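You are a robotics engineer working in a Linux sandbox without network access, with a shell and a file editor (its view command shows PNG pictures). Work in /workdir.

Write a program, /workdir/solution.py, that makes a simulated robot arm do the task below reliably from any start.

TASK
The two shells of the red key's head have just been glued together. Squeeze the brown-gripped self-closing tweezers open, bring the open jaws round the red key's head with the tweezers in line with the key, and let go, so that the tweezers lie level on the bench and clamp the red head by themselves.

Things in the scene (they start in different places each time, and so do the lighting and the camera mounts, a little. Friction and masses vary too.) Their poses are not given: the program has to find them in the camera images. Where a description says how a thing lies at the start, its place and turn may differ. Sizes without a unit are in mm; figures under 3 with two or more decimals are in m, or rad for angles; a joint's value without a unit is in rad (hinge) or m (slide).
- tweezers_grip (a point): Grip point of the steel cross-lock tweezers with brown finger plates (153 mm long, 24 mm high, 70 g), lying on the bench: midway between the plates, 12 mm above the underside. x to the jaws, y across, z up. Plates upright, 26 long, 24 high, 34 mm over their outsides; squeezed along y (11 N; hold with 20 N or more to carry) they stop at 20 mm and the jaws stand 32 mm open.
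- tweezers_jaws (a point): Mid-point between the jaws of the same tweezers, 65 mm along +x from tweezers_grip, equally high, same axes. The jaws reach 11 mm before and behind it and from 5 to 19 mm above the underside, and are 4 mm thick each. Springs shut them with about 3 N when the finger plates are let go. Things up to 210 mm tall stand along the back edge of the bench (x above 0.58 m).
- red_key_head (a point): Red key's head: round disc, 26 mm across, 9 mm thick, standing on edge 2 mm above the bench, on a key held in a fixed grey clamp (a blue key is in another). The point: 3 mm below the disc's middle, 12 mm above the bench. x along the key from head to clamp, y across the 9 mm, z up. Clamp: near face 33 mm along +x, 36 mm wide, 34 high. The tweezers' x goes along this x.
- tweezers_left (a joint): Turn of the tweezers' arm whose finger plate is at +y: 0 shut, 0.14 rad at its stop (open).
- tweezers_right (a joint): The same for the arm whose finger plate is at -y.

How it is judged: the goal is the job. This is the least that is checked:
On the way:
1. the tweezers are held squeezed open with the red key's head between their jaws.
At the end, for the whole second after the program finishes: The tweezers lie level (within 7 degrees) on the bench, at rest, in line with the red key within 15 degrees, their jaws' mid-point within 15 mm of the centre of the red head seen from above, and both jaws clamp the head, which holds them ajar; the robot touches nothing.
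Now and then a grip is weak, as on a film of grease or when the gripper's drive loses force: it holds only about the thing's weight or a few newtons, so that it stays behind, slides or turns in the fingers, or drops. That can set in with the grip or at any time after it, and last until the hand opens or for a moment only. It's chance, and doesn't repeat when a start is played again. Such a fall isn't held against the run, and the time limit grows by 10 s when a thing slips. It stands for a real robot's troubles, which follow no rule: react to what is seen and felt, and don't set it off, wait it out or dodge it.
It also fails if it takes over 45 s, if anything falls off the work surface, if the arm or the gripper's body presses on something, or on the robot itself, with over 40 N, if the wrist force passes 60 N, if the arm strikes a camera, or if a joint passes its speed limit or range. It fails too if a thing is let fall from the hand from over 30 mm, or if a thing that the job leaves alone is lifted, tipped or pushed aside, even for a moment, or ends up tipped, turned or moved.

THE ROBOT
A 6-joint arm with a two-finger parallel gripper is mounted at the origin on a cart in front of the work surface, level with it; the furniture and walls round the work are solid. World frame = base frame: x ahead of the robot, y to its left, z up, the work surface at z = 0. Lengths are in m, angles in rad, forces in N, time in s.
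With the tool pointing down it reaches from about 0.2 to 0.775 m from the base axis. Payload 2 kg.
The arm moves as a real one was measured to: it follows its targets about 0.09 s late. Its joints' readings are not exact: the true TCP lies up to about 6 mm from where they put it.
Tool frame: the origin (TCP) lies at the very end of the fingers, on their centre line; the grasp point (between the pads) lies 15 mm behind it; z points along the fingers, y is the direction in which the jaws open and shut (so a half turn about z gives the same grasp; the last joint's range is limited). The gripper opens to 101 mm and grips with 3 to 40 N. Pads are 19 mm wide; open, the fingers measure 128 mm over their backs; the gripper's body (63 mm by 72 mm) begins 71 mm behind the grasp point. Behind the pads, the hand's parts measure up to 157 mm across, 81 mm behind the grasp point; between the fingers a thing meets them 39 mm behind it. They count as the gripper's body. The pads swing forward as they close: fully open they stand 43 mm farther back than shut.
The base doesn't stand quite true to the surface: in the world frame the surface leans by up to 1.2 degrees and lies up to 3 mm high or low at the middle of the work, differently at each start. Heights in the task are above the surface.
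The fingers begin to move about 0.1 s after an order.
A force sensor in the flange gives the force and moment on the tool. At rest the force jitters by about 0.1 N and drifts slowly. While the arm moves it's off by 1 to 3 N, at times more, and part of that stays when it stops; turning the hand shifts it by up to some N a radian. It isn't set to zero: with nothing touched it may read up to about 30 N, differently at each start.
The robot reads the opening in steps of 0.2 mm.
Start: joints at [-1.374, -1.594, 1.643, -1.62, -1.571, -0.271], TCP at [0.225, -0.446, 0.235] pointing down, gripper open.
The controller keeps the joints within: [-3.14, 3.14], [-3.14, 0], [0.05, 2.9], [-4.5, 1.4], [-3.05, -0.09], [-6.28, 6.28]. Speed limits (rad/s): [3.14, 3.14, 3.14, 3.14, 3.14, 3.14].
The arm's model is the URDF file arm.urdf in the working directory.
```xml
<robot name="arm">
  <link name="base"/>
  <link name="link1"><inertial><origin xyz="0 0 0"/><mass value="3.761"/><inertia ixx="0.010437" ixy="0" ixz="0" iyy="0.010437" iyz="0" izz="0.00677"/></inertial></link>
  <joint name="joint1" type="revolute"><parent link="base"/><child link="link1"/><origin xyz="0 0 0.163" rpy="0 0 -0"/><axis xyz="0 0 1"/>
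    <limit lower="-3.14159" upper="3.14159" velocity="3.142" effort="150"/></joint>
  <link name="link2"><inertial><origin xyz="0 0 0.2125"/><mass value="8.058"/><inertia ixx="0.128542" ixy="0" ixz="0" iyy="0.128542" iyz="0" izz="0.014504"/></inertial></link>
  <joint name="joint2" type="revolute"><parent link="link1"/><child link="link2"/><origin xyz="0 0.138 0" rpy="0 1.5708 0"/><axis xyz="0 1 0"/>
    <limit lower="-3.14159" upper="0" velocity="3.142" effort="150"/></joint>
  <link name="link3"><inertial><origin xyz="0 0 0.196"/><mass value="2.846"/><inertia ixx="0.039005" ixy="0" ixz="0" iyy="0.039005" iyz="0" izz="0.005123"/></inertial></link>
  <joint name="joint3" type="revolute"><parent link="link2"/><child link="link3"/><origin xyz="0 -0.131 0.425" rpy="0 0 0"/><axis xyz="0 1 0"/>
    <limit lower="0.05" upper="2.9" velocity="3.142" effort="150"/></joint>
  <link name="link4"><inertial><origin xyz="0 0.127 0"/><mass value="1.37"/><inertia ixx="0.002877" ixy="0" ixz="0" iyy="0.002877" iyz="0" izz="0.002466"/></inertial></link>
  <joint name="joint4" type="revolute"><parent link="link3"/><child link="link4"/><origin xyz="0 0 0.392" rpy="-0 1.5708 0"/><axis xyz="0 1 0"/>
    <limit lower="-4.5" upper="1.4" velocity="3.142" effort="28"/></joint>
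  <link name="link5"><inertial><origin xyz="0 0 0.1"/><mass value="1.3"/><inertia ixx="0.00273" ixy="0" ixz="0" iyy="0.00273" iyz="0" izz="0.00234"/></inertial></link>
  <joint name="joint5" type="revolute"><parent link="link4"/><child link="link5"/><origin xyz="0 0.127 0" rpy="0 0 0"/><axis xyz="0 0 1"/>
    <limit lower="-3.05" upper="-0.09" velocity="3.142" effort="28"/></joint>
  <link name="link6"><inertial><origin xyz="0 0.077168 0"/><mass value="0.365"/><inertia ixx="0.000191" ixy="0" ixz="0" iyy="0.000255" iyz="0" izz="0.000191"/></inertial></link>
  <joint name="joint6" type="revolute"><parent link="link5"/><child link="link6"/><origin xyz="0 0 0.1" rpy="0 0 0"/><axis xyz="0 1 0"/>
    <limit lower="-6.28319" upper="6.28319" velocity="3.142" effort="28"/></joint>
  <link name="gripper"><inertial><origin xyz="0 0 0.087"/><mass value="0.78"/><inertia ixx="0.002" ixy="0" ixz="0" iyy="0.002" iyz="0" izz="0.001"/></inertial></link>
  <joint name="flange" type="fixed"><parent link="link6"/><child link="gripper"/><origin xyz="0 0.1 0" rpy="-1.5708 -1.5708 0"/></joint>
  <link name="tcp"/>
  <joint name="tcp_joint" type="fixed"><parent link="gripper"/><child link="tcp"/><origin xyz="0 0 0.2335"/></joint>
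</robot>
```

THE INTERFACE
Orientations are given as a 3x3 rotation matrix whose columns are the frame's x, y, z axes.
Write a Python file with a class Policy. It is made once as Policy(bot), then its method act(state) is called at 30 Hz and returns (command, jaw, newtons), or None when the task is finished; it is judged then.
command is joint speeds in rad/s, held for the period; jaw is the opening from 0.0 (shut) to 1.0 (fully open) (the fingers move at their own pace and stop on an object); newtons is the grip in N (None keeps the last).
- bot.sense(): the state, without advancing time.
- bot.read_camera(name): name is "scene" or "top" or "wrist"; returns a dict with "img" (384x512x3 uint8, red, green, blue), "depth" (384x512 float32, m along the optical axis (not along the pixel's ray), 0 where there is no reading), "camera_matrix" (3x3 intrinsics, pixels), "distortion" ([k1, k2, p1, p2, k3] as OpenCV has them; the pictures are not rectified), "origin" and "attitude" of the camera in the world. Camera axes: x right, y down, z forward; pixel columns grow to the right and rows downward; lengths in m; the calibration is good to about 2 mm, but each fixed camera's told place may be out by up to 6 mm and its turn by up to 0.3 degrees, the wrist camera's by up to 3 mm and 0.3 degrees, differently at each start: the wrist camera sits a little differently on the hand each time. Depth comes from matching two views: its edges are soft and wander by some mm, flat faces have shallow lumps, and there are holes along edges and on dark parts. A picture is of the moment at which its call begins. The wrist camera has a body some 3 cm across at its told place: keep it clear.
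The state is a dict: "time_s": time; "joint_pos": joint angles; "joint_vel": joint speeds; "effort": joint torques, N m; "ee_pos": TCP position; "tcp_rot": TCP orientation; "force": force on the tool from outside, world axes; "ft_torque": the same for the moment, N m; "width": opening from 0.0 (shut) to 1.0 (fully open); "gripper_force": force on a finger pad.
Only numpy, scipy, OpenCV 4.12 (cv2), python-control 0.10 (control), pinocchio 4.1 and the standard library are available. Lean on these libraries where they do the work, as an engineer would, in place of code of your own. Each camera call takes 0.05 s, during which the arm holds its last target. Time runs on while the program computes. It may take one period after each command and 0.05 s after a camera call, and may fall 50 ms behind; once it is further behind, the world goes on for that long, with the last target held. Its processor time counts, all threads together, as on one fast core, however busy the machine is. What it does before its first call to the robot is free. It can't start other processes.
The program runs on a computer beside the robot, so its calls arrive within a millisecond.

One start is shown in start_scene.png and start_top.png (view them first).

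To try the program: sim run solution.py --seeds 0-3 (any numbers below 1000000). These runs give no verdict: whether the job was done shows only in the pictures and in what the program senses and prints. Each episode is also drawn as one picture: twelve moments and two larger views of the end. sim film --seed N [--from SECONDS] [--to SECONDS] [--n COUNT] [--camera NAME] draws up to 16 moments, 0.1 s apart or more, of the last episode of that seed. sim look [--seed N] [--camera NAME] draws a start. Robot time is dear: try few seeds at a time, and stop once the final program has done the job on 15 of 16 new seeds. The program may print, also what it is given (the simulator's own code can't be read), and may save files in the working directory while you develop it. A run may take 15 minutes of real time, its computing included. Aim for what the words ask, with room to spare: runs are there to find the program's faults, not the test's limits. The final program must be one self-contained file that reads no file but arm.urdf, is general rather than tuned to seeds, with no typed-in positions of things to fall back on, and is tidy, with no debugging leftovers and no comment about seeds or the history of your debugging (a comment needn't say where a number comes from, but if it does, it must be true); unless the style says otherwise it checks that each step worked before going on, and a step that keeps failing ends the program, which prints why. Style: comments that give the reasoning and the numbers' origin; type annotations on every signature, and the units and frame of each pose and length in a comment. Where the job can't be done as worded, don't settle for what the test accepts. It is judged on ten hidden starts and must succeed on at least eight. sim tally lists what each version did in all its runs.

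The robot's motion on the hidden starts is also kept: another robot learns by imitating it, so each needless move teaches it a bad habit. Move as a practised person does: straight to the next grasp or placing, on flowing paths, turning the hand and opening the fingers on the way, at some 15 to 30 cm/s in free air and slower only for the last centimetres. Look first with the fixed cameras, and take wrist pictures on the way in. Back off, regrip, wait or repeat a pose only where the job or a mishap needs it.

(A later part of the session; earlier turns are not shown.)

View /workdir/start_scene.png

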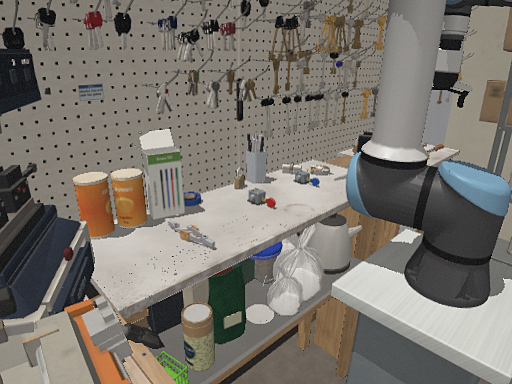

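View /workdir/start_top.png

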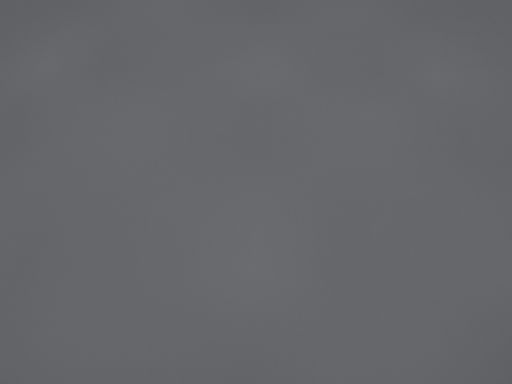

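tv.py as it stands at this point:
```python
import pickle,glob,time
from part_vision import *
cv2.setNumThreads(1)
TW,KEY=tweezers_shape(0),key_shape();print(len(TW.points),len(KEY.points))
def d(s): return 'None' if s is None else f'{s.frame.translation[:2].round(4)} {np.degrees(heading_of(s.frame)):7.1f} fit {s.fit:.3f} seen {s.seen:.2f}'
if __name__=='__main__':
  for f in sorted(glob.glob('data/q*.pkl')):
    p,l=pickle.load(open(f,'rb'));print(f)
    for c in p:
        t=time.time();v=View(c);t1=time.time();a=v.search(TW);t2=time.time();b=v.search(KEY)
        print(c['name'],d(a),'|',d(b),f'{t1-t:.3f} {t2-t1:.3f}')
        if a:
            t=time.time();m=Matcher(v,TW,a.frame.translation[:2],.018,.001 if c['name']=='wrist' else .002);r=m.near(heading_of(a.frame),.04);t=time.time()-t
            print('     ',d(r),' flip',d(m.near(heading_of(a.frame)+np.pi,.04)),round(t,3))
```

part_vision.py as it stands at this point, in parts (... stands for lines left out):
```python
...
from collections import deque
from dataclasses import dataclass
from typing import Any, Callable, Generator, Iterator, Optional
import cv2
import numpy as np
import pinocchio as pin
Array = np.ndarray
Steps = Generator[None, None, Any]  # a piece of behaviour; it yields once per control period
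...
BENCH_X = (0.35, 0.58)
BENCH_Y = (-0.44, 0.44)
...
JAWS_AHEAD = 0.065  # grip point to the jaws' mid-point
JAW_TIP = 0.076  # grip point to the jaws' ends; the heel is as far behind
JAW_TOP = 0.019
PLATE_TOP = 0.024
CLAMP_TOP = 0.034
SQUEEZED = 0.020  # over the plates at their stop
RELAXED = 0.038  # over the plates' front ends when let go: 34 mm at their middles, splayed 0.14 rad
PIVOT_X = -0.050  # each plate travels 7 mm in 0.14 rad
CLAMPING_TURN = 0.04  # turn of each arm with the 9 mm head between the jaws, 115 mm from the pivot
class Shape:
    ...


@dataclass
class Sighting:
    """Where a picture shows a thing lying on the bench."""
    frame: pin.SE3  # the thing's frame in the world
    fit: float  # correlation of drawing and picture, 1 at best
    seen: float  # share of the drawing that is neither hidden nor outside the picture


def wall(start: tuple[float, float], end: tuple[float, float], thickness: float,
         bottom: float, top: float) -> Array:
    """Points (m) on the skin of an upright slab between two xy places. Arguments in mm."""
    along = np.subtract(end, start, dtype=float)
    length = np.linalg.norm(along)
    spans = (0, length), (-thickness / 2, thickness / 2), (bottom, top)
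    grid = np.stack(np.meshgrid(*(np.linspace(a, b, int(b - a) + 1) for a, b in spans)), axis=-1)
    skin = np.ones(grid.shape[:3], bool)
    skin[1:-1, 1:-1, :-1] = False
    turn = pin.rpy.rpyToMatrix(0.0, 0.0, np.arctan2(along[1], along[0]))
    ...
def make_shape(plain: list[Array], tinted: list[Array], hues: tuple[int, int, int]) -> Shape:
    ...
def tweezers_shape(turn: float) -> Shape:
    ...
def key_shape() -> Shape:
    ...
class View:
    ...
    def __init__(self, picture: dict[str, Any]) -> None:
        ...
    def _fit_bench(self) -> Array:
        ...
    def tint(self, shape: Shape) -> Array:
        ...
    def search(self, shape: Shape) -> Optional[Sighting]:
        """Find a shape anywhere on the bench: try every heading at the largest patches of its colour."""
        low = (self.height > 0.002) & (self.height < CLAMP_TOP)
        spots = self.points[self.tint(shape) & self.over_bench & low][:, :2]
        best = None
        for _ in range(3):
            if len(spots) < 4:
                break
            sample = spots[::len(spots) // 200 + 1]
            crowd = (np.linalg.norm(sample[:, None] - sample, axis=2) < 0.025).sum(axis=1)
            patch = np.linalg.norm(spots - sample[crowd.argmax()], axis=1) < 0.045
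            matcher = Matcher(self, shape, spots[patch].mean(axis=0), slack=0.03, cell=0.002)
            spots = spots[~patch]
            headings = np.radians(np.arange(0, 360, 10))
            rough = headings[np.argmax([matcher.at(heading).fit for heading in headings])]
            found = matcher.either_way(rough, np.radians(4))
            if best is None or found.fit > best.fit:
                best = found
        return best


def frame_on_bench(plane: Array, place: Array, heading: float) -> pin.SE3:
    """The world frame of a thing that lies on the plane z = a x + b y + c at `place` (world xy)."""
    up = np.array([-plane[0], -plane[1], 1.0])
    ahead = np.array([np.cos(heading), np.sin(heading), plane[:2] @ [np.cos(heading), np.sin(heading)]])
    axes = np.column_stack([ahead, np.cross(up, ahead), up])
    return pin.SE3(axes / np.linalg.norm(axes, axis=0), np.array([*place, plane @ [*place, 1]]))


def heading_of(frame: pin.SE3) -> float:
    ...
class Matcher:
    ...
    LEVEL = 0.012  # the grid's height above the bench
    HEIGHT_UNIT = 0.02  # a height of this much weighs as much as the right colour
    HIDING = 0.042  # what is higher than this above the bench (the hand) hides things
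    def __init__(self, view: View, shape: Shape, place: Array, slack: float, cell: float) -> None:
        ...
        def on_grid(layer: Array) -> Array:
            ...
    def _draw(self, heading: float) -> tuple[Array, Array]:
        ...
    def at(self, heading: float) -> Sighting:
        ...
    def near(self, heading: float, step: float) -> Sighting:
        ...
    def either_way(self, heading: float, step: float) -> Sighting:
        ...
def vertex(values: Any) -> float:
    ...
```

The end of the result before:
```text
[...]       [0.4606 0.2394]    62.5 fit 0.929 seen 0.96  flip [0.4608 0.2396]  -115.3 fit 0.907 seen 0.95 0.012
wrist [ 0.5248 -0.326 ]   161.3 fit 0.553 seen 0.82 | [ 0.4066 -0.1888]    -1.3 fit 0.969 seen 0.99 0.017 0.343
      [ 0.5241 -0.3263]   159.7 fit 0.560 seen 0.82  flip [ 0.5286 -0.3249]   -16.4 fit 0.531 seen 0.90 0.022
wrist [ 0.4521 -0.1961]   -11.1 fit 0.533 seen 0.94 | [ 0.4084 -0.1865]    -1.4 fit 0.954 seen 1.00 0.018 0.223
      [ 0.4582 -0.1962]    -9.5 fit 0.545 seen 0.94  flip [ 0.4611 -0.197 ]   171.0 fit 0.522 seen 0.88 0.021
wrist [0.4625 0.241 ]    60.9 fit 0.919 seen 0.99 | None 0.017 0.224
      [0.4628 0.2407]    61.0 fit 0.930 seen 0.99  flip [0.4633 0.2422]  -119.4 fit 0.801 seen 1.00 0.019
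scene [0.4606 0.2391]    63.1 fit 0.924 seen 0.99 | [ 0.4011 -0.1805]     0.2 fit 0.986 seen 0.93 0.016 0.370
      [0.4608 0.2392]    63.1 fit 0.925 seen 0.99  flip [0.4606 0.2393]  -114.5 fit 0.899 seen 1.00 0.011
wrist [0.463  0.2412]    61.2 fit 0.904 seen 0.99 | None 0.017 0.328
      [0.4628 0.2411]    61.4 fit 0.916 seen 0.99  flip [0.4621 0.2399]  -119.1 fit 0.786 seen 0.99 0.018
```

```bash
cd /workdir; python3 - <<'E'
s=open('part_vision.py').read()
a=s.index('        best = None\n        for _ in range(3):'); b=s.index('def frame_on_bench')
s=s[:a]+'''        for _ in range(3):  # brass keys and the padlock are about as brown as the plates
            if len(spots) < 4:
                break
            sample = spots[::len(spots) // 200 + 1]
            crowd = (np.linalg.norm(sample[:, None] - sample, axis=2) < 0.025).sum(axis=1)
            patch = np.linalg.norm(spots - sample[crowd.argmax()], axis=1) < 0.045
            matcher = Matcher(self, shape, spots[patch].mean(axis=0), slack=0.03, cell=0.002)
            spots = spots[~patch]
            headings = np.radians(np.arange(0, 360, 12))
            rough = headings[np.argmax([matcher.at(heading).fit for heading in headings])]
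            found = matcher.either_way(rough, np.radians(4))
            if found.convincing(least_seen=0.55):
                return found
        return None


'''+s[b:]
s=s.replace('''outside the picture

''','''outside the picture

    def convincing(self, least_seen: float) -> bool:
        """True things correlate about 0.9 and clutter about 0.55, if enough of the drawing is seen."""
        return self.fit > 0.75 and self.seen > least_seen

''',1)
open('part_vision.py','w').write(s)
E
cat > part_motion.py <<'E'


# ======================================================================================= moving

PERIOD = 1 / 30
STROKE = 0.101  # the gripper's full opening
TOOL_IN_HAND = np.diag([1.0, -1.0, -1.0])
CAMERA = np.array([0.0975, 0.0138, 0.173])  # hand frame, as read_camera tells it
FAST, STEADY, CAREFUL, CREEP = 0.28, 0.16, 0.07, 0.02  # m/s
TURN_RATE = 1.7  # rad/s; with the base's turn added, joint 6 stays under its 3.14 rad/s


def frame_of(stance: Array) -> pin.SE3:
    """A stance as a frame in the world."""
    return pin.SE3(pin.rpy.rpyToMatrix(stance[3:]), stance[:3])


def shifted(x: float = 0.0, y: float = 0.0, z: float = 0.0) -> pin.SE3:
    """A pure translation."""
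    return pin.SE3(np.eye(3), np.array([x, y, z]))


def raised(stance: Array, height: float) -> Array:
    """The stance moved up by `height`."""
    return stance + [0, 0, height, 0, 0, 0]


def overreach(stance: Array) -> Array:
    """How far (world x, y) the wrist camera or the heel of held tweezers would stand out of free space.

    The camera's centre keeps 25 mm (its radius and a margin) from the things along the back edge,
    and stays on this side of the key machine beyond the bench's left end. The pegboard's hooks were
    seen to reach forward to x = 0.5 from a height of about 0.32 up.
    """
    hand = frame_of(stance)
    camera, heel = hand.act(CAMERA), hand.act(np.array([-JAW_TIP, 0, 0]))
    back = np.interp(camera[2], [0.27, 0.31], [BENCH_X[1] - 0.025, 0.48])
    return np.maximum([max(camera[0] - back, heel[0] - BENCH_X[1] + 0.01), camera[1] - BENCH_Y[1] - 0.02], 0)


def pad_retreat(opening: float) -> float:
    """How far behind the TCP the fingers end. They swing on links; links of 55 mm that start 3.2 mm
    off centre give the stated 43 mm at full opening."""
    return 0.055 - float(np.sqrt(0.055 ** 2 - (opening / 2 + 0.0032) ** 2))


class Arm:
    """Moves the hand along straight legs. Two running means round the corners between the legs and
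    smooth the starts and stops, so a leg's end may be changed at any moment."""
    MEANS = (9, 4)  # their lengths in periods

    def __init__(self, model: pin.Model, state: dict[str, Any]) -> None:
        self.model, self.data, self.tcp = model, model.createData(), model.getFrameId("tcp")
        self.state = state
        self.joints = np.array(state["joint_pos"], float)  # the controller's present target
        self.lead = np.r_[state["ee_pos"], pin.rpy.matrixToRpy(self.hand().rotation)]  # stance, unsmoothed
        self.stance = self.lead.copy()  # smoothed
        self.allowed = np.zeros(2)  # overreach that the present move's end needs anyway
        self.opening = STROKE
        self.means: list[deque] = []
        self.halt()

    def hand(self) -> pin.SE3:
        """The hand frame in the world, as the joints read now."""
        return pin.SE3(self.state["tcp_rot"] @ TOOL_IN_HAND, self.state["ee_pos"])

    def width(self) -> float:
        """The fingers' opening as it reads now."""
        return self.state["width"] * STROKE

    def halt(self) -> None:
        """Stop the target where it is, without smoothing."""
        self.lead = self.stance.copy()
        self.means = [deque([self.lead] * n, maxlen=n) for n in self.MEANS]

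    def stance_for(self, hand: pin.SE3) -> Array:
        """A hand frame as a stance. Of the equivalent yaws it takes the one with the least turning from
        here to there and back to zero, which is about where the keys point and mid-range for joint 6."""
        roll, pitch, yaw = pin.rpy.matrixToRpy(hand.rotation)
        yaw = min(yaw + np.array([-2, 0, 2]) * np.pi, key=lambda y: abs(y - self.lead[5]) + abs(y))
        return np.r_[hand.translation, roll, pitch, yaw]

    def travel(self, end: Array, speed: float, short: float = 0.0) -> Steps:
        """Lead straight towards the stance `end`, turning on the way, until `short` seconds remain."""
        while True:
            gap = end - self.lead
            seconds = max(np.linalg.norm(gap[:3]) / speed, np.abs(gap[3:]).max() / TURN_RATE)
            if seconds < short + PERIOD / 2:
                if short == 0:
                    self.lead = end.copy()
                return
            self.lead = self.lead + gap * min(PERIOD / seconds, 1)
            yield

    def settle(self, within: float = 0.001) -> Steps:
        """Let the real hand catch up with the lead."""
        for _ in range(20):
            if np.linalg.norm(self.state["ee_pos"] - self._wrist_stance(self.lead)[:3]) < within:
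                return
            yield

    def _wrist_stance(self, stance: Array) -> Array:
        """Raise a stance by as much as the pads swing forward while they are on the plates, so that
        squeezing and letting go neither press the tweezers into the bench nor lift them."""
        swing = pad_retreat(RELAXED) - pad_retreat(float(np.clip(self.opening, SQUEEZED, RELAXED)))
        return np.r_[frame_of(stance).act(np.array([0, 0, swing])), stance[3:]]

    def command(self) -> Array:
        """The joint speeds for this period."""
        stance = self.lead.copy()
        stance[:2] -= np.maximum(overreach(stance) - self.allowed, 0)
        for mean in self.means:
            mean.append(stance)
            stance = np.mean(mean, axis=0)
        self.stance = stance
        goal = frame_of(self._wrist_stance(stance))
        joints = self.joints.copy()
        for _ in range(2):  # Newton's method; the goal is at most a centimetre away
            jacobian = pin.computeFrameJacobian(self.model, self.data, joints, self.tcp, pin.LOCAL_WORLD_ALIGNED)
            now = pin.updateFramePlacement(self.model, self.data, self.tcp)
            error = np.r_[goal.translation - now.translation,
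                          pin.log3(goal.rotation @ TOOL_IN_HAND @ now.rotation.T)]
            joints += np.linalg.solve(jacobian, error)
        speeds = (joints - self.joints) / PERIOD
        speeds /= max(1.0, np.abs(speeds).max() / 2.8)  # 90 % of the joints' limit
        self.joints += speeds * PERIOD
        return speeds


# ====================================================================================== the job

GRIP_FORCE = 30.0  # the task asks for 20 N or more
CLEAR_OPENING = 0.052  # 7 mm beside each plate, and no wider, for the things along the back edge
TIP_HEIGHT = 0.006  # of the finger tips over the bench: twice the wrist camera's error
HEADROOM = 0.013  # of the carried tweezers over what they pass
TRIES = 4


class Mishap(Exception):
    """A step did not work, but can be tried again."""


class Stuck(Exception):
    """The job cannot go on."""


class Policy:
    """Runs the job as a generator that is advanced once per control period."""

    def __init__(self, bot: Any) -> None:
        cv2.setNumThreads(1)
        model = pin.buildModelFromUrdf("arm.urdf")
        self.shut_shape, self.ajar_shape = tweezers_shape(0.0), tweezers_shape(CLAMPING_TURN)
        self.key_shape = key_shape()
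        self.bot = bot
        self.arm = Arm(model, bot.sense())
        self.tweezers = pin.SE3.Identity()  # world frame, where they last lay; set by survey()
        self.key: Optional[pin.SE3] = None  # world frame
        self.held = pin.SE3.Identity()  # the tweezers' frame in the hand frame
        self.clutter = np.zeros((0, 3))  # world x, y and height above the bench of what stands on it
        self.pushes: deque = deque(maxlen=12)  # the last force readings along the hand's z
        self.job = self.run()

    def act(self, state: dict[str, Any]) -> Optional[tuple[Array, float, float]]:
        """Advance the job by one period."""
        self.arm.state = state
        self.pushes.append(float(state["force"] @ -state["tcp_rot"][:, 2]))
        try:
            next(self.job)
        except StopIteration:
            return None
        return self.arm.command(), self.arm.opening / STROKE, GRIP_FORCE

    def run(self) -> Steps:
        """The whole job, with a new try after each mishap."""
        try:
            self.survey()
            for tries_left in reversed(range(TRIES)):
                try:
                    yield from self.reach()
                    yield from self.squeeze()
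                    yield from self.watching_grip(self.carry())
                    yield from self.let_go()
                    yield from self.check_clamped()
                    print("Done: the tweezers lie on the bench and clamp the red head.")
                    return
                except Mishap as mishap:
                    print(f"{self.arm.state['time_s']:.1f} s: {mishap}")
                    yield from self.free_hand()
                    if tries_left:
                        self.find_again()
            raise Stuck(f"{TRIES} tries have failed")
        except Stuck as stuck:
            print(f"Giving up: {stuck}.")

    # ---- looking

    def look(self, camera: str) -> View:
        """Take a picture. The arm's state is read with it, so that both are of the same moment."""
        self.arm.state = self.bot.sense()
        return View(self.bot.read_camera(camera))

    def survey(self) -> None:
        """Find the tweezers, the key and all else on the bench with the scene camera."""
        view = self.look("scene")
        tweezers, key = view.search(self.shut_shape), view.search(self.key_shape)
        if tweezers is None:
            raise Stuck("the scene camera shows no tweezers")
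        self.tweezers = tweezers.frame
        self.key = key.frame if key else None  # the arm's shoulder may hide it; squeeze() looks again
        standing = view.over_bench & (view.height > 0.008) & (view.height < 0.07)
        standing = cv2.erode(standing.astype(np.uint8), np.ones((3, 3))) > 0  # without stray edge pixels
        clutter = np.c_[view.points[standing][:, :2], view.height[standing]]
        self.clutter = clutter[~under_tweezers(clutter, self.tweezers, margin=0.025)]

    def find_again(self) -> None:
        """Find the tweezers after a mishap: under the hand if they are there, or else anywhere."""
        found = self.look("wrist").search(self.shut_shape) or self.look("scene").search(self.shut_shape)
        if found is None:
            raise Stuck("the tweezers are not to be seen lying flat on the bench")
        self.tweezers = found.frame

    def refine_tweezers(self) -> bool:
        """Correct the tweezers' pose from a wrist picture; False if it doesn't show them well."""
        matcher = Matcher(self.look("wrist"), self.shut_shape, self.tweezers.translation[:2], 0.018, 0.0012)
        found = matcher.either_way(heading_of(self.tweezers), np.radians(2.5))
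        if found.convincing(least_seen=0.55):
            self.tweezers = found.frame
            return True
        return False

    def refine_key(self, view: View) -> bool:
        """Correct the key's pose from a wrist picture; False if it doesn't show the head well."""
        matcher = Matcher(view, self.key_shape, self.key.translation[:2], 0.02, 0.001)
        found = matcher.near(heading_of(self.key), np.radians(3))
        if found.seen < 0.3:  # the head, a sixth of the drawing, gives the place but hardly the heading
            found = matcher.at(heading_of(self.key))
        if found.convincing(least_seen=0.12):
            self.key = found.frame
            return True
        return False

    def refine_hold(self, view: View) -> None:
        """Measure where the lifted jaws are in the hand. Raises Mishap if they have slipped far."""
        tweezers = self.arm.hand() * self.held
        lifted = view.points[view.measured & (view.height > CLAMP_TOP + 0.004)]
        x, y, z = ((lifted - tweezers.translation) @ tweezers.rotation).T
        tips = []
        for side in (1, -1):  # the open jaws' middles stand 18 mm to each side
            jaw = (x > 0.04) & (x < 0.1) & (np.abs(side * y - 0.019) < 0.011) & (z > -0.01) & (z < 0.05)
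            if jaw.sum() < 40:
                raise Mishap("the jaws are not where the hand should hold them")
            end = np.percentile(x[jaw], 98)
            near_end = jaw & (x > end - 0.012)
            top = np.percentile(z[near_end], 70)
            tips.append([end, np.median(y[near_end & (z > top - 0.004)]), top])
        ahead, aside, above = np.mean(tips, axis=0) - [JAW_TIP, 0, JAW_TOP]
        self.note("hold", np.round(tips, 4).tolist())
        if abs(above) > 0.011 or abs(ahead) > 0.01:
            raise Mishap("the tweezers have slipped in the fingers")
        self.held = self.held * shifted(ahead, aside)

    def note(self, *words: Any) -> None:
        pass

    # ---- taking the tweezers

    def grasp_stance(self) -> Array:
        """The stance for taking the tweezers; also notes how they will then lie in the hand. The hand
        leans towards their heel by just enough to keep the camera in free space."""
        for lean in np.radians(np.arange(0, 21, 2)):
            # Leaning turns the pads about the plates' middles, which lowers one corner of the tips.
            middle = PLATE_TOP / 2
            turned = pin.SE3(pin.rpy.rpyToMatrix(0.0, -lean, 0.0), np.array([0, 0, middle]))
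            grasp = turned * shifted(z=TIP_HEIGHT - middle - pad_retreat(RELAXED) + 0.01 * lean)
            stance = self.arm.stance_for(self.tweezers * grasp)
            if not overreach(stance).any():
                break
        self.held = (grasp * shifted(z=pad_retreat(RELAXED) - pad_retreat(SQUEEZED))).inverse()
        self.arm.allowed = overreach(stance)
        return stance

    def reach(self) -> Steps:
        """Swing in over the tweezers, correcting the aim from the wrist, and lower the fingers beside them."""
        arm = self.arm
        arm.opening = CLEAR_OPENING
        away = arm.lead[:2] - self.grasp_stance()[:2]
        if np.linalg.norm(away) > 0.1:
            # The turn is done 7 cm before the tweezers, where the path begins to bend down.
            run_in = np.r_[away / np.linalg.norm(away) * 0.07, 0.11, 0, 0, 0]
            yield from arm.travel(self.grasp_stance() + run_in, FAST)
            self.refine_tweezers()
        for _ in range(3):
            aim = self.grasp_stance()
            yield from arm.travel(raised(aim, 0.06), STEADY)
            if self.refine_tweezers():
                if abs(self.grasp_stance()[5] - aim[5]) < 0.2:
                    break
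            else:
                yield from arm.settle(0.005)
        else:
            raise Mishap("the wrist camera doesn't show the tweezers under the hand")
        stance = self.grasp_stance()
        yield from arm.travel(raised(stance, 0.06), STEADY)
        yield from arm.travel(raised(stance, 0.025), STEADY)
        if (yield from self.feeling(self.lower_to(stance), 8.0)):
            raise Mishap("the fingers met something on the way down")

    def lower_to(self, stance: Array) -> Steps:
        """The last centimetres down to `stance`."""
        yield from self.arm.travel(stance, CAREFUL)
        yield from self.arm.settle(0.004)

    def feeling(self, steps: Iterator[None], limit: float) -> Steps:
        """Run `steps`, but halt and return True as soon as the hand is pushed up by `limit` newtons.
        The sensor's offset is taken from the readings just before."""
        offset = np.median(self.pushes)
        for _ in steps:
            if min(self.pushes[-1], self.pushes[-2]) - offset > limit or self.pushes[-1] - offset > 2 * limit:
                self.arm.halt()
                return True
            yield
        return False

    def move_fingers(self, opening: float, speed: float) -> Steps:
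        """Ramp the fingers' order, slowly enough for the arm to make up for the pads' swing."""
        while abs(opening - self.arm.opening) > 1e-6:
            self.arm.opening += float(np.clip(opening - self.arm.opening, -speed * PERIOD, speed * PERIOD))
            yield

    def squeeze(self) -> Steps:
        """Press the plates to their stop."""
        arm = self.arm
        yield from self.move_fingers(SQUEEZED, 0.07)
        arm.opening = 0.0
        if self.key is None:
            found = self.look("scene").search(self.key_shape)
            if found is None:
                yield from self.let_go()
                raise Stuck("the scene camera shows no red key")
            self.key = found.frame
        for _ in range(20):
            yield
            if self.squeezed() and arm.state["gripper_force"] > 20:
                return
        raise Mishap(f"the squeeze ended at {1000 * arm.width():.0f} mm and {arm.state['gripper_force']:.0f} N")

    def squeezed(self) -> bool:
        """Whether the fingers stand at the plates' stop; 3 mm more would leave the jaws 25 mm open."""
        return abs(self.arm.width() - SQUEEZED) < 0.003

    # ---- putting them on the key

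    def watching_grip(self, steps: Iterator[None]) -> Steps:
        """Run `steps`, raising Mishap as soon as the fingers leave the plates' stop."""
        for _ in steps:
            if not self.squeezed():
                raise Mishap("the grip has given way" if self.arm.width() > SQUEEZED else "the tweezers slid out")
            yield

    def holding_at(self, tweezers: pin.SE3) -> Array:
        """The stance that puts the held tweezers at a frame in the world."""
        return self.arm.stance_for(tweezers * self.held.inverse())

    def key_stance(self) -> Array:
        """The stance that has the tweezers on the bench with their jaws round the head."""
        stance = self.holding_at(self.key * shifted(-JAWS_AHEAD))
        self.arm.allowed = np.maximum(self.arm.allowed, overreach(stance))
        return stance

    def carry_height(self) -> float:
        """The height above the bench that clears the clamps and anything taller on the way to the key."""
        way = np.linspace(self.arm.lead, self.key_stance(), 12)
        passed = np.any([under_tweezers(self.clutter, frame_of(stance), 0.005) for stance in way], axis=0)
        return float(self.clutter[passed, 2].max(initial=CLAMP_TOP)) + HEADROOM

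    def carry(self) -> Steps:
        """Lift the tweezers, swing them over the key and set them down with the jaws round its head."""
        arm = self.arm
        height = self.carry_height()
        yield from arm.travel(raised(arm.lead, height), STEADY)
        # By 0.3 s into the swing the real hand, which trails the lead, has finished lifting.
        swing = arm.travel(raised(self.key_stance(), height), FAST, short=0.12)
        for _ in zip(range(12), swing):
            yield
        self.refine_hold(self.look("wrist"))
        yield from swing
        yield from arm.travel(raised(self.key_stance(), height), STEADY)
        for _ in range(3):
            view = self.look("wrist")
            self.refine_hold(view)
            if self.refine_key(view):
                break
            yield from arm.settle(0.01)
        else:
            raise Mishap("the wrist camera doesn't show the red head")
        yield from arm.travel(raised(self.key_stance(), height), STEADY)
        yield from arm.travel(raised(self.key_stance(), height - 0.012), CAREFUL)
        view = self.look("wrist")
        self.refine_hold(view)
        self.refine_key(view)
        stance = self.key_stance()
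        yield from self.set_down(stance)
        if arm.lead[2] - stance[2] > 0.008:
            raise Mishap("the tweezers met something above the bench")

    def set_down(self, stance: Array) -> Steps:
        """Lower the tweezers until the bench bears them; `stance` is where that is expected."""
        def descent() -> Steps:
            yield from self.arm.travel(raised(stance, 0.004), CAREFUL)
            yield from self.arm.travel(raised(stance, -0.005), CREEP)
            yield from self.arm.settle()

        touched = yield from self.feeling(descent(), 4.0)
        self.note("down", touched, self.arm.lead[2] - stance[2])

    def let_go(self) -> Steps:
        """Let the springs shut the jaws gently, then open the fingers and lift the hand clear."""
        arm = self.arm
        self.tweezers = arm.hand() * self.held
        arm.opening = min(max(arm.opening, arm.width() - 0.002), CLEAR_OPENING)
        yield from self.move_fingers(RELAXED, 0.05)
        arm.opening = CLEAR_OPENING
        for _ in range(15):
            if arm.width() > RELAXED:
                break
            yield
        yield from arm.travel(raised(arm.lead, 0.07), STEADY)
        yield from arm.settle(0.003)

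    def check_clamped(self) -> Steps:
        """Raise Mishap unless a wrist picture shows the tweezers lying in line with the head in their jaws."""
        view = self.look("wrist")
        matcher = Matcher(view, self.ajar_shape, self.tweezers.translation[:2], 0.018, 0.001)
        found = matcher.near(heading_of(self.tweezers), np.radians(2.5))
        in_key = self.key.inverse() * found.frame * shifted(JAWS_AHEAD)
        ahead, aside = in_key.translation[:2]
        self.note("end", found.fit, found.seen, ahead, aside, np.degrees(heading_of(in_key)))
        if not found.convincing(least_seen=0.55):
            raise Mishap("the tweezers don't lie where they were let go")
        if abs(ahead) > 0.011 or abs(aside) > 0.005 or abs(heading_of(in_key)) > np.radians(11):
            raise Mishap("the jaws don't clamp the head squarely")
        yield

    # ---- after a mishap

    def free_hand(self) -> Steps:
        """Put down what the hand still holds, open it and bring it to a height to look from."""
        arm = self.arm
        if arm.opening == 0 and arm.width() > SQUEEZED - 0.005:
            yield from self.put_aside()
            yield from self.let_go()
        else:
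            arm.opening = CLEAR_OPENING
            yield from arm.travel(raised(arm.lead, max(0.08 - arm.lead[2], 0)), STEADY)
            yield from arm.settle(0.005)

    def put_aside(self) -> Steps:
        """Set the held tweezers down at the nearest clear spot on the way back to where they lay."""
        arm = self.arm
        origin = self.holding_at(self.tweezers)
        for stance in np.linspace(np.r_[arm.lead[:2], origin[2:5], arm.lead[5]], origin, 30):
            if stance[0] > BENCH_X[0] + 0.04 and not under_tweezers(self.clutter, frame_of(stance), 0.025).any():
                break
        if np.linalg.norm(stance[:2] - arm.lead[:2]) > 0.005:
            height = CLAMP_TOP + HEADROOM
            yield from arm.travel(np.r_[arm.lead[:2], stance[2] + height, arm.lead[3:]], STEADY)
            yield from arm.travel(raised(stance, height), STEADY)
        yield from self.set_down(stance)


def under_tweezers(places: Array, tweezers: pin.SE3, margin: float) -> Array:
    """Mask of the places (rows that begin with world x, y) within `margin` of the tweezers' outline."""
    local = (places[:, :2] - tweezers.translation[:2]) @ tweezers.rotation[:2, :2]
    return (np.abs(local) < [JAW_TIP + margin, 0.022 + margin]).all(axis=1)
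E
cat > tail.py <<'E'

import pickle,time
_P=Policy
class Policy(_P):
    def __init__(s,bot):
        s.pics=[];s.log=[];s.notes=[];super().__init__(bot)
    def note(s,*w):
        print('%.2f'%s.arm.state['time_s'],*[round(float(x),4) if isinstance(x,(float,np.floating)) else x for x in w])
    def look(s,cam):
        v=super().look(cam);s.pics.append(dict(v.picture,name=cam,st=s.arm.state,held=s.held.homogeneous));return v
    def d(s,f): return 'None' if f is None else f'{(f.translation*1000).round(1)} {np.degrees(heading_of(f)):.1f}'
    def survey(s):
        super().survey();s.note('survey',s.d(s.tweezers),s.d(s.key))
    def find_again(s):
        super().find_again();s.note('again',s.d(s.tweezers))
    def refine_tweezers(s):
        r=super().refine_tweezers();s.note('tw',r,s.d(s.tweezers),'tcp',(s.arm.state['ee_pos']*1000).round());return r
    def refine_key(s,v):
        r=super().refine_key(v);s.note('key',r,s.d(s.key),'tcp',(s.arm.state['ee_pos']*1000).round());return r
    def act(s,st):
        t=time.process_time();r=super().act(st);s.log.append(dict(st,lead=s.arm.lead.copy(),op=s.arm.opening,cpu=time.process_time()-t))
        if r is None:
            n='data/r%d.pkl'%(time.time()*1000);print(n);pickle.dump((s.pics,s.log),open(n,'wb'))
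        return r
E
cat > mk.sh <<'E'
cat part_vision.py part_motion.py > solution.py; cat solution.py tail.py > dev.py
E
sh mk.sh; sim run dev.py --seeds 0-1
```

```text
seed 0: ran (11.9 s, 0.22 s of it while the program computed)
  peaks (forces smoothed over 0.04 s; joint_speed as a share of its limit): {'wrist_N': 26.11, 'joint_speed': 0.75}
  printed:
    0.00 survey [430.2 379.8   7.2] 155.4 [ 482.1 -220.4   -2.8] 8.0
    3.10 tw True [443.8 382.3   9.1] 157.1 tcp [397. 245. 129.]
    3.72 tw True [442.8 383.6   9. ] 156.9 tcp [430. 350.  93.]
    5.90 hold [[0.0728, 0.0155, 0.0167], [0.0726, -0.0175, 0.0168]]
    7.82 hold [[0.0761, 0.0169, 0.017], [0.0759, -0.0165, 0.0169]]
    7.82 key True [ 488.6 -221.4    2.7] 7.7 tcp [ 420. -175.   52.]
    8.10 hold [[0.0762, 0.0162, 0.0168], [0.0758, -0.0168, 0.0168]]
    8.10 key True [ 488.1 -222.6    2.4] 8.4 tcp [ 422. -218.   53.]
    9.18 down True -0.0038
    10.52 end 0.826 0.9705 0.0038 -0.0001 -0.5129
    Done: the tweezers lie on the bench and clamp the red head.
    data/r1799221858226.pkl
seed 1: ran (10.87 s, 0.22 s of it while the program computed)
  peaks (forces smoothed over 0.04 s; joint_speed as a share of its limit): {'wrist_N': 28.7, 'joint_speed': 0.25}
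  printed:
    0.00 survey [460.3 239.5  -2.3] 62.6 [ 402.6 -180.8   -1.9] 2.0
    2.63 tw False [460.3 239.5  -2.3] 62.6 tcp [413. 101. 124.]
    3.22 tw True [462.5 237.3   0.9] 61.4 tcp [449. 207.  84.]
    5.43 hold [[0.0721, 0.0195, 0.0176], [0.0731, -0.0138, 0.0173]]
    6.75 hold [[0.0758, 0.0167, 0.0176], [0.0767, -0.0168, 0.0172]]
    6.75 key True [ 406.2 -189.6    3.3] -2.5 tcp [ 352. -136.   55.]
    7.00 hold [[0.0752, 0.0168, 0.0176], [0.0762, -0.0166, 0.0173]]
    7.00 key True [ 405.2 -189.5    3. ] -2.1 tcp [ 345. -173.   55.]
    8.15 down True -0.0042
    9.48 end 0.7927 0.7754 0.0035 0.0004 -1.2238
    Done: the tweezers lie on the bench and clamp the red head.
    data/r1799221858176.pkl
seed 0 drawn, picture: /workdir/pics/film_9_0.png
seed 1 drawn, picture: /workdir/pics/film_9_1.png
2 run
```

```bash
cd /workdir; cat > pl.py <<'E'
import sys,pickle,numpy as np,cv2
import matplotlib; matplotlib.use('Agg'); import matplotlib.pyplot as plt
p,l=pickle.load(open(sys.argv[1],'rb'))
t=np.array([s['time_s'] for s in l]);X=np.array([s['ee_pos'] for s in l]);F=np.array([s['force'] for s in l])
fig,ax=plt.subplots(4,1,figsize=(18,13),sharex=True)
ax[0].plot(t[1:],np.linalg.norm(np.diff(X,axis=0),axis=1)/np.diff(t),'.-');ax[0].plot(t,[s['cpu'] for s in l])
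ax[1].plot(t,X[:,2]*1000,'.-');ax[1].plot(t,[s['lead'][2]*1000 for s in l]);ax[1].set_ylim(-5,90)
ax[2].plot(t,F-F[0],'.-');ax[3].plot(t,[s['width']*101 for s in l],'.-');ax[3].plot(t,[s['op']*1000 for s in l]);ax[3].plot(t,[s['gripper_force'] for s in l]);ax[3].set_ylim(0,60)
for a in ax:a.grid()
plt.tight_layout();plt.savefig('o.png')
im=[cv2.putText(np.ascontiguousarray(c['img'][...,::-1]),'%.2f'%c['st']['time_s'],(5,20),0,.7,(0,255,255),2) for c in p]
while len(im)%4: im.append(im[0]*0)
cv2.imwrite('o2.png',np.vstack([np.hstack(im[i:i+4]) for i in range(0,len(im),4)]))
E
python3 pl.py data/r1799221858176.pkl
```

View /workdir/o.png

View /workdir/o2.png

View /workdir/pics/film_9_0.png

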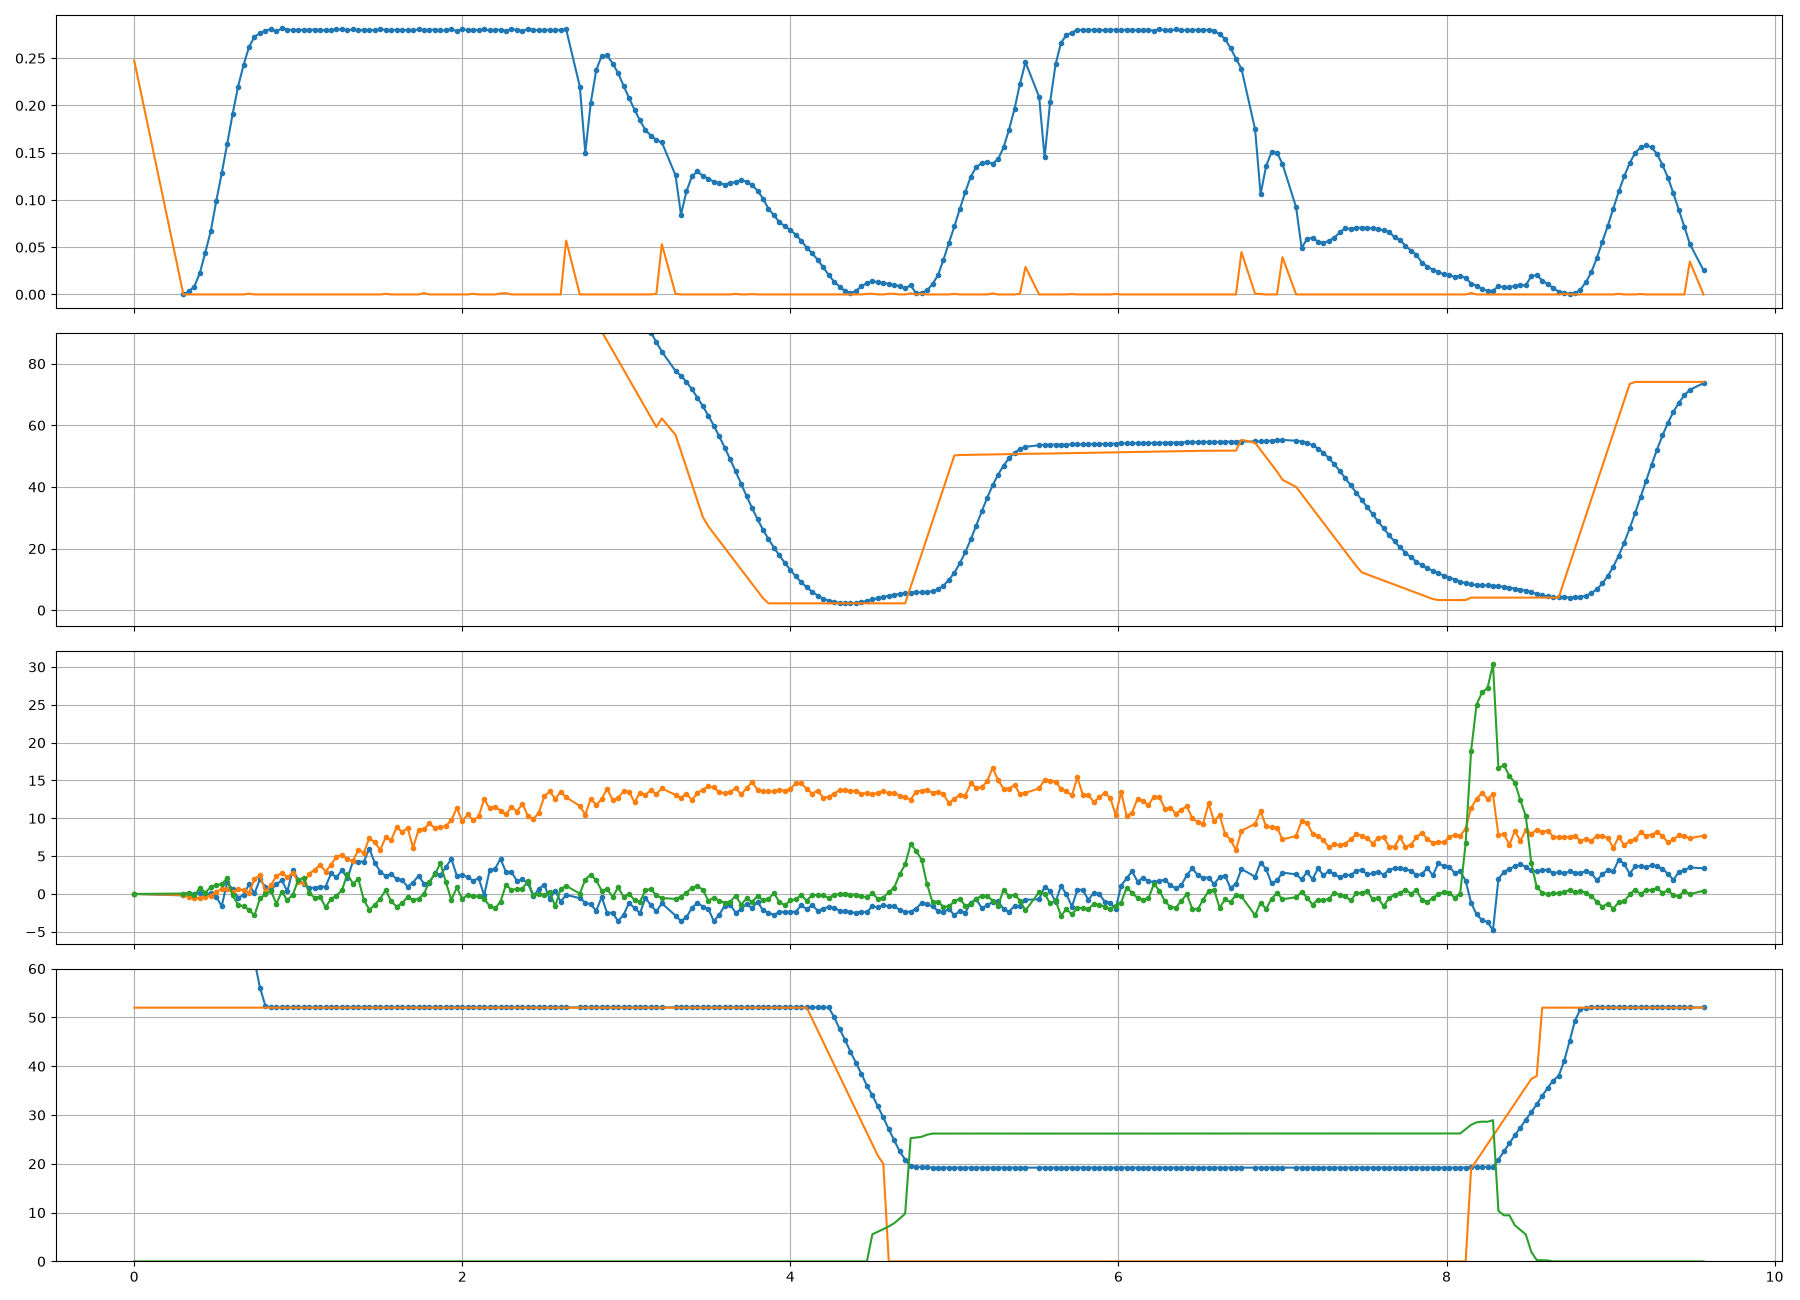

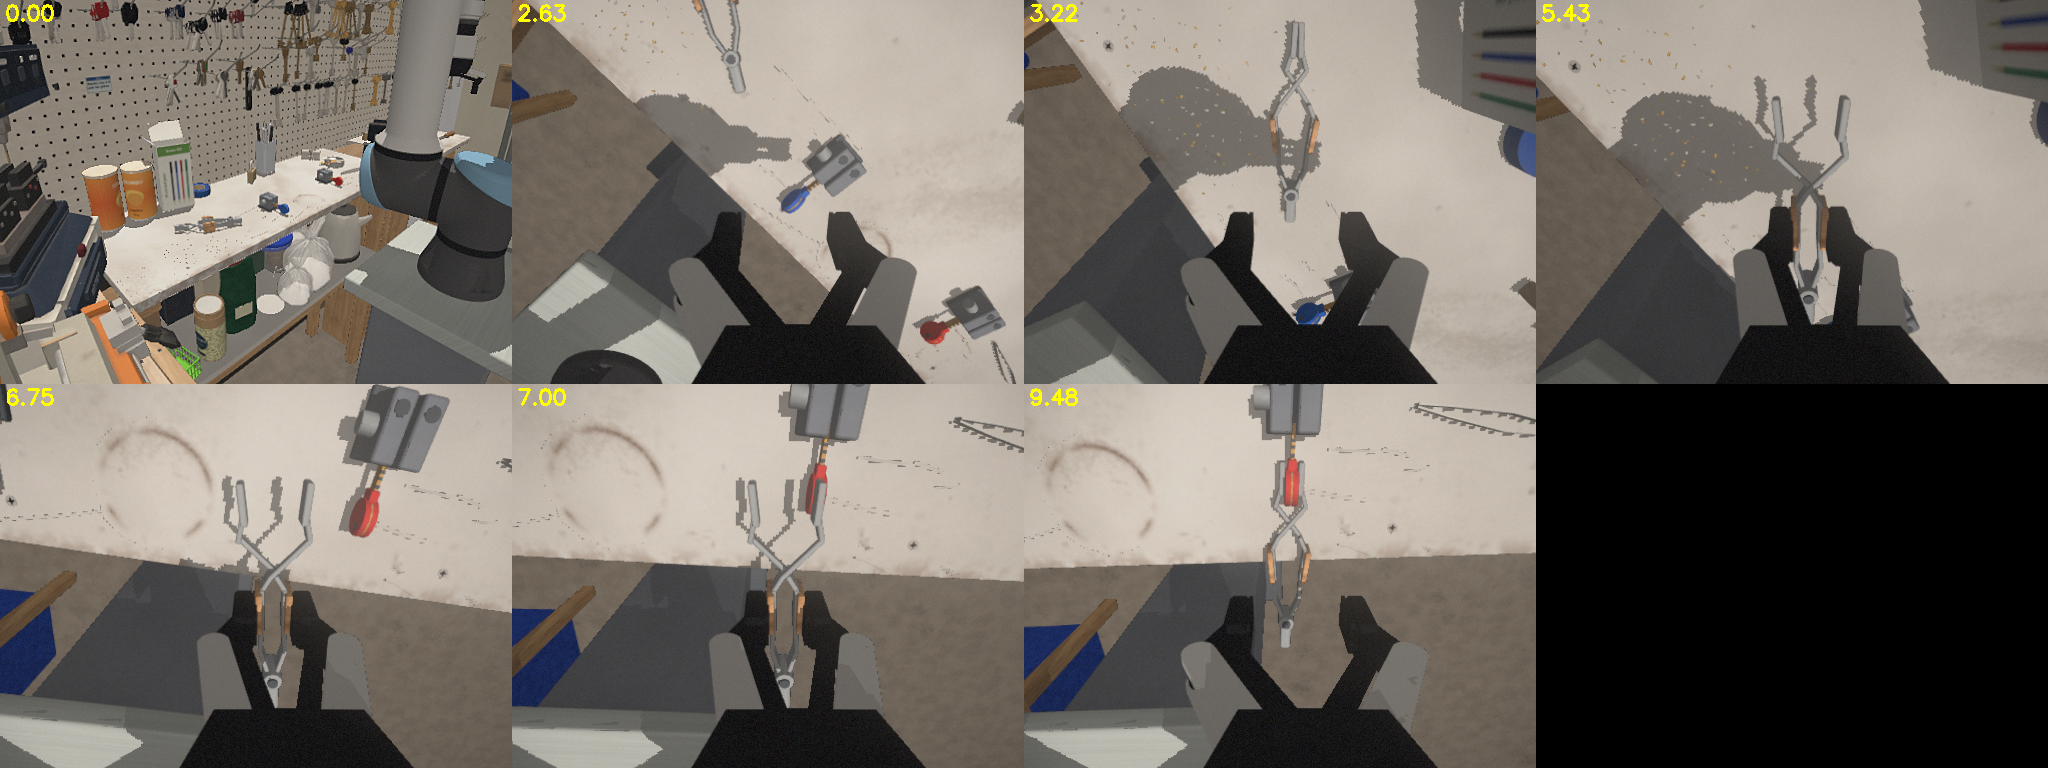

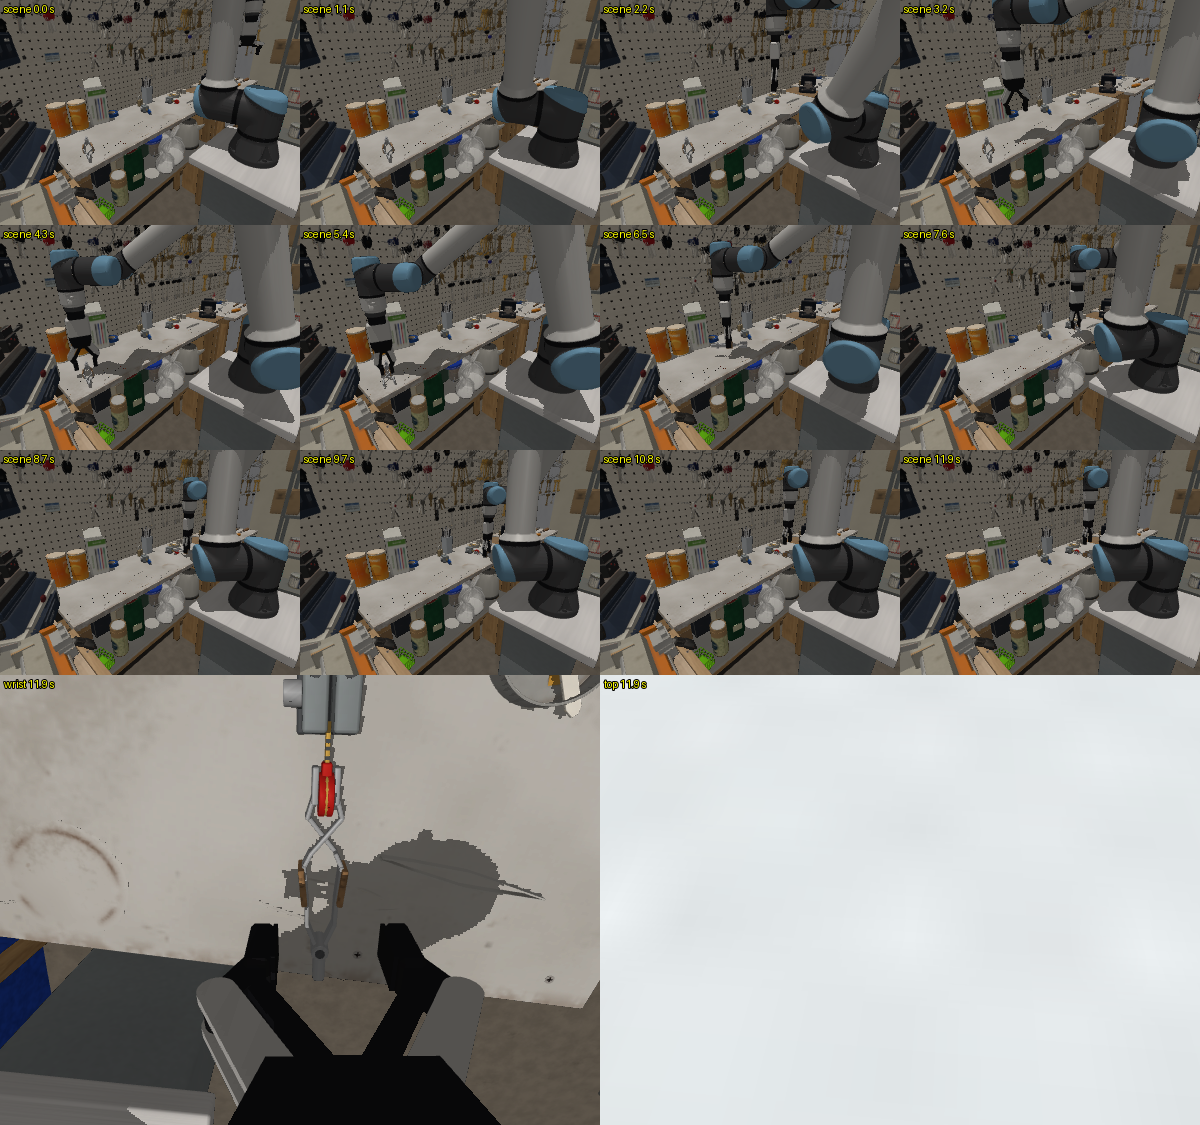

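```bash
cd /workdir; cat > t2.py <<'E'
from tv import *
for f in sorted(glob.glob('data/p*.pkl')):
    v=View(pickle.load(open(f,'rb'))['scene']);a=v.search(TW);print(d(a),d(v.search(KEY)))
    P=v.points[v.measured&(v.height>.05)&(v.height<.12)&(v.points[...,0]>.55)]
    print([ (y,round(float(np.percentile(P[abs(P[:,1]-y)<.012,0],3)),3)) for y in (.18,.2,.22,.24,.26,.28,.3,.32,.34,.36,.38,.4)])
for f in sorted(glob.glob('data/[qr]*.pkl')):
    p,l=pickle.load(open(f,'rb'));o=[]
    for c in p:
        if c['name']=='wrist':
            v=View(c);P=v.points[v.measured&(abs(v.height)<.002)&(abs(v.points[...,1]-c['origin'][1])<.08)&(v.points[...,0]>.3)];o.append(round(float(np.percentile(P[:,0],.3)),3))
    print(f,o)
E
python3 t2.py
```

```text
10440 16226
[0.437  0.2685]   -24.2 fit 0.907 seen 0.90 [ 0.4974 -0.142 ]   -15.8 fit 0.982 seen 0.87
[(0.18, 0.596), (0.2, 0.582), (0.22, 0.582), (0.24, 0.587), (0.26, 0.594), (0.28, 0.6), (0.3, 0.59), (0.32, 0.588), (0.34, 0.589), (0.36, 0.602), (0.38, 0.594), (0.4, 0.591)]
[0.4606 0.2393]    62.3 fit 0.926 seen 0.95 [ 0.4026 -0.1808]     2.4 fit 0.993 seen 0.93
[(0.18, 0.602), (0.2, 0.586), (0.22, 0.587), (0.24, 0.591), (0.26, 0.597), (0.28, 0.6), (0.3, 0.592), (0.32, 0.589), (0.34, 0.592), (0.36, 0.606), (0.38, 0.597), (0.4, 0.594)]
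[0.5284 0.2769]    89.0 fit 0.905 seen 0.96 [ 0.5231 -0.2267]    -2.8 fit 0.966 seen 0.84
[(0.18, 0.602), (0.2, 0.582), (0.22, 0.581), (0.24, 0.583), (0.26, 0.591), (0.28, 0.596), (0.3, 0.588), (0.32, 0.587), (0.34, 0.59), (0.36, 0.601), (0.38, 0.592), (0.4, 0.59)]
[0.4284 0.3804]   155.4 fit 0.880 seen 0.95 [ 0.4819 -0.2198]     7.6 fit 0.975 seen 0.92
[(0.18, 0.582), (0.2, 0.581), (0.22, 0.584), (0.24, 0.589), (0.26, 0.593), (0.28, 0.591), (0.3, 0.582), (0.32, 0.584), (0.34, 0.591), (0.36, 0.601), (0.38, 0.59), (0.4, 0.589)]
data/q1799221427011.pkl [0.348, 0.35, 0.351, 0.35]
data/q1799221427036.pkl [0.348, 0.35, 0.35, 0.35]
data/q1799221427395.pkl [0.348, 0.35, 0.351, 0.35]
data/r1799221858176.pkl [0.347, 0.347, 0.346, 0.345, 0.344, 0.344]
data/r1799221858226.pkl [0.349, 0.35, 0.35, 0.348, 0.347, 0.347]
```

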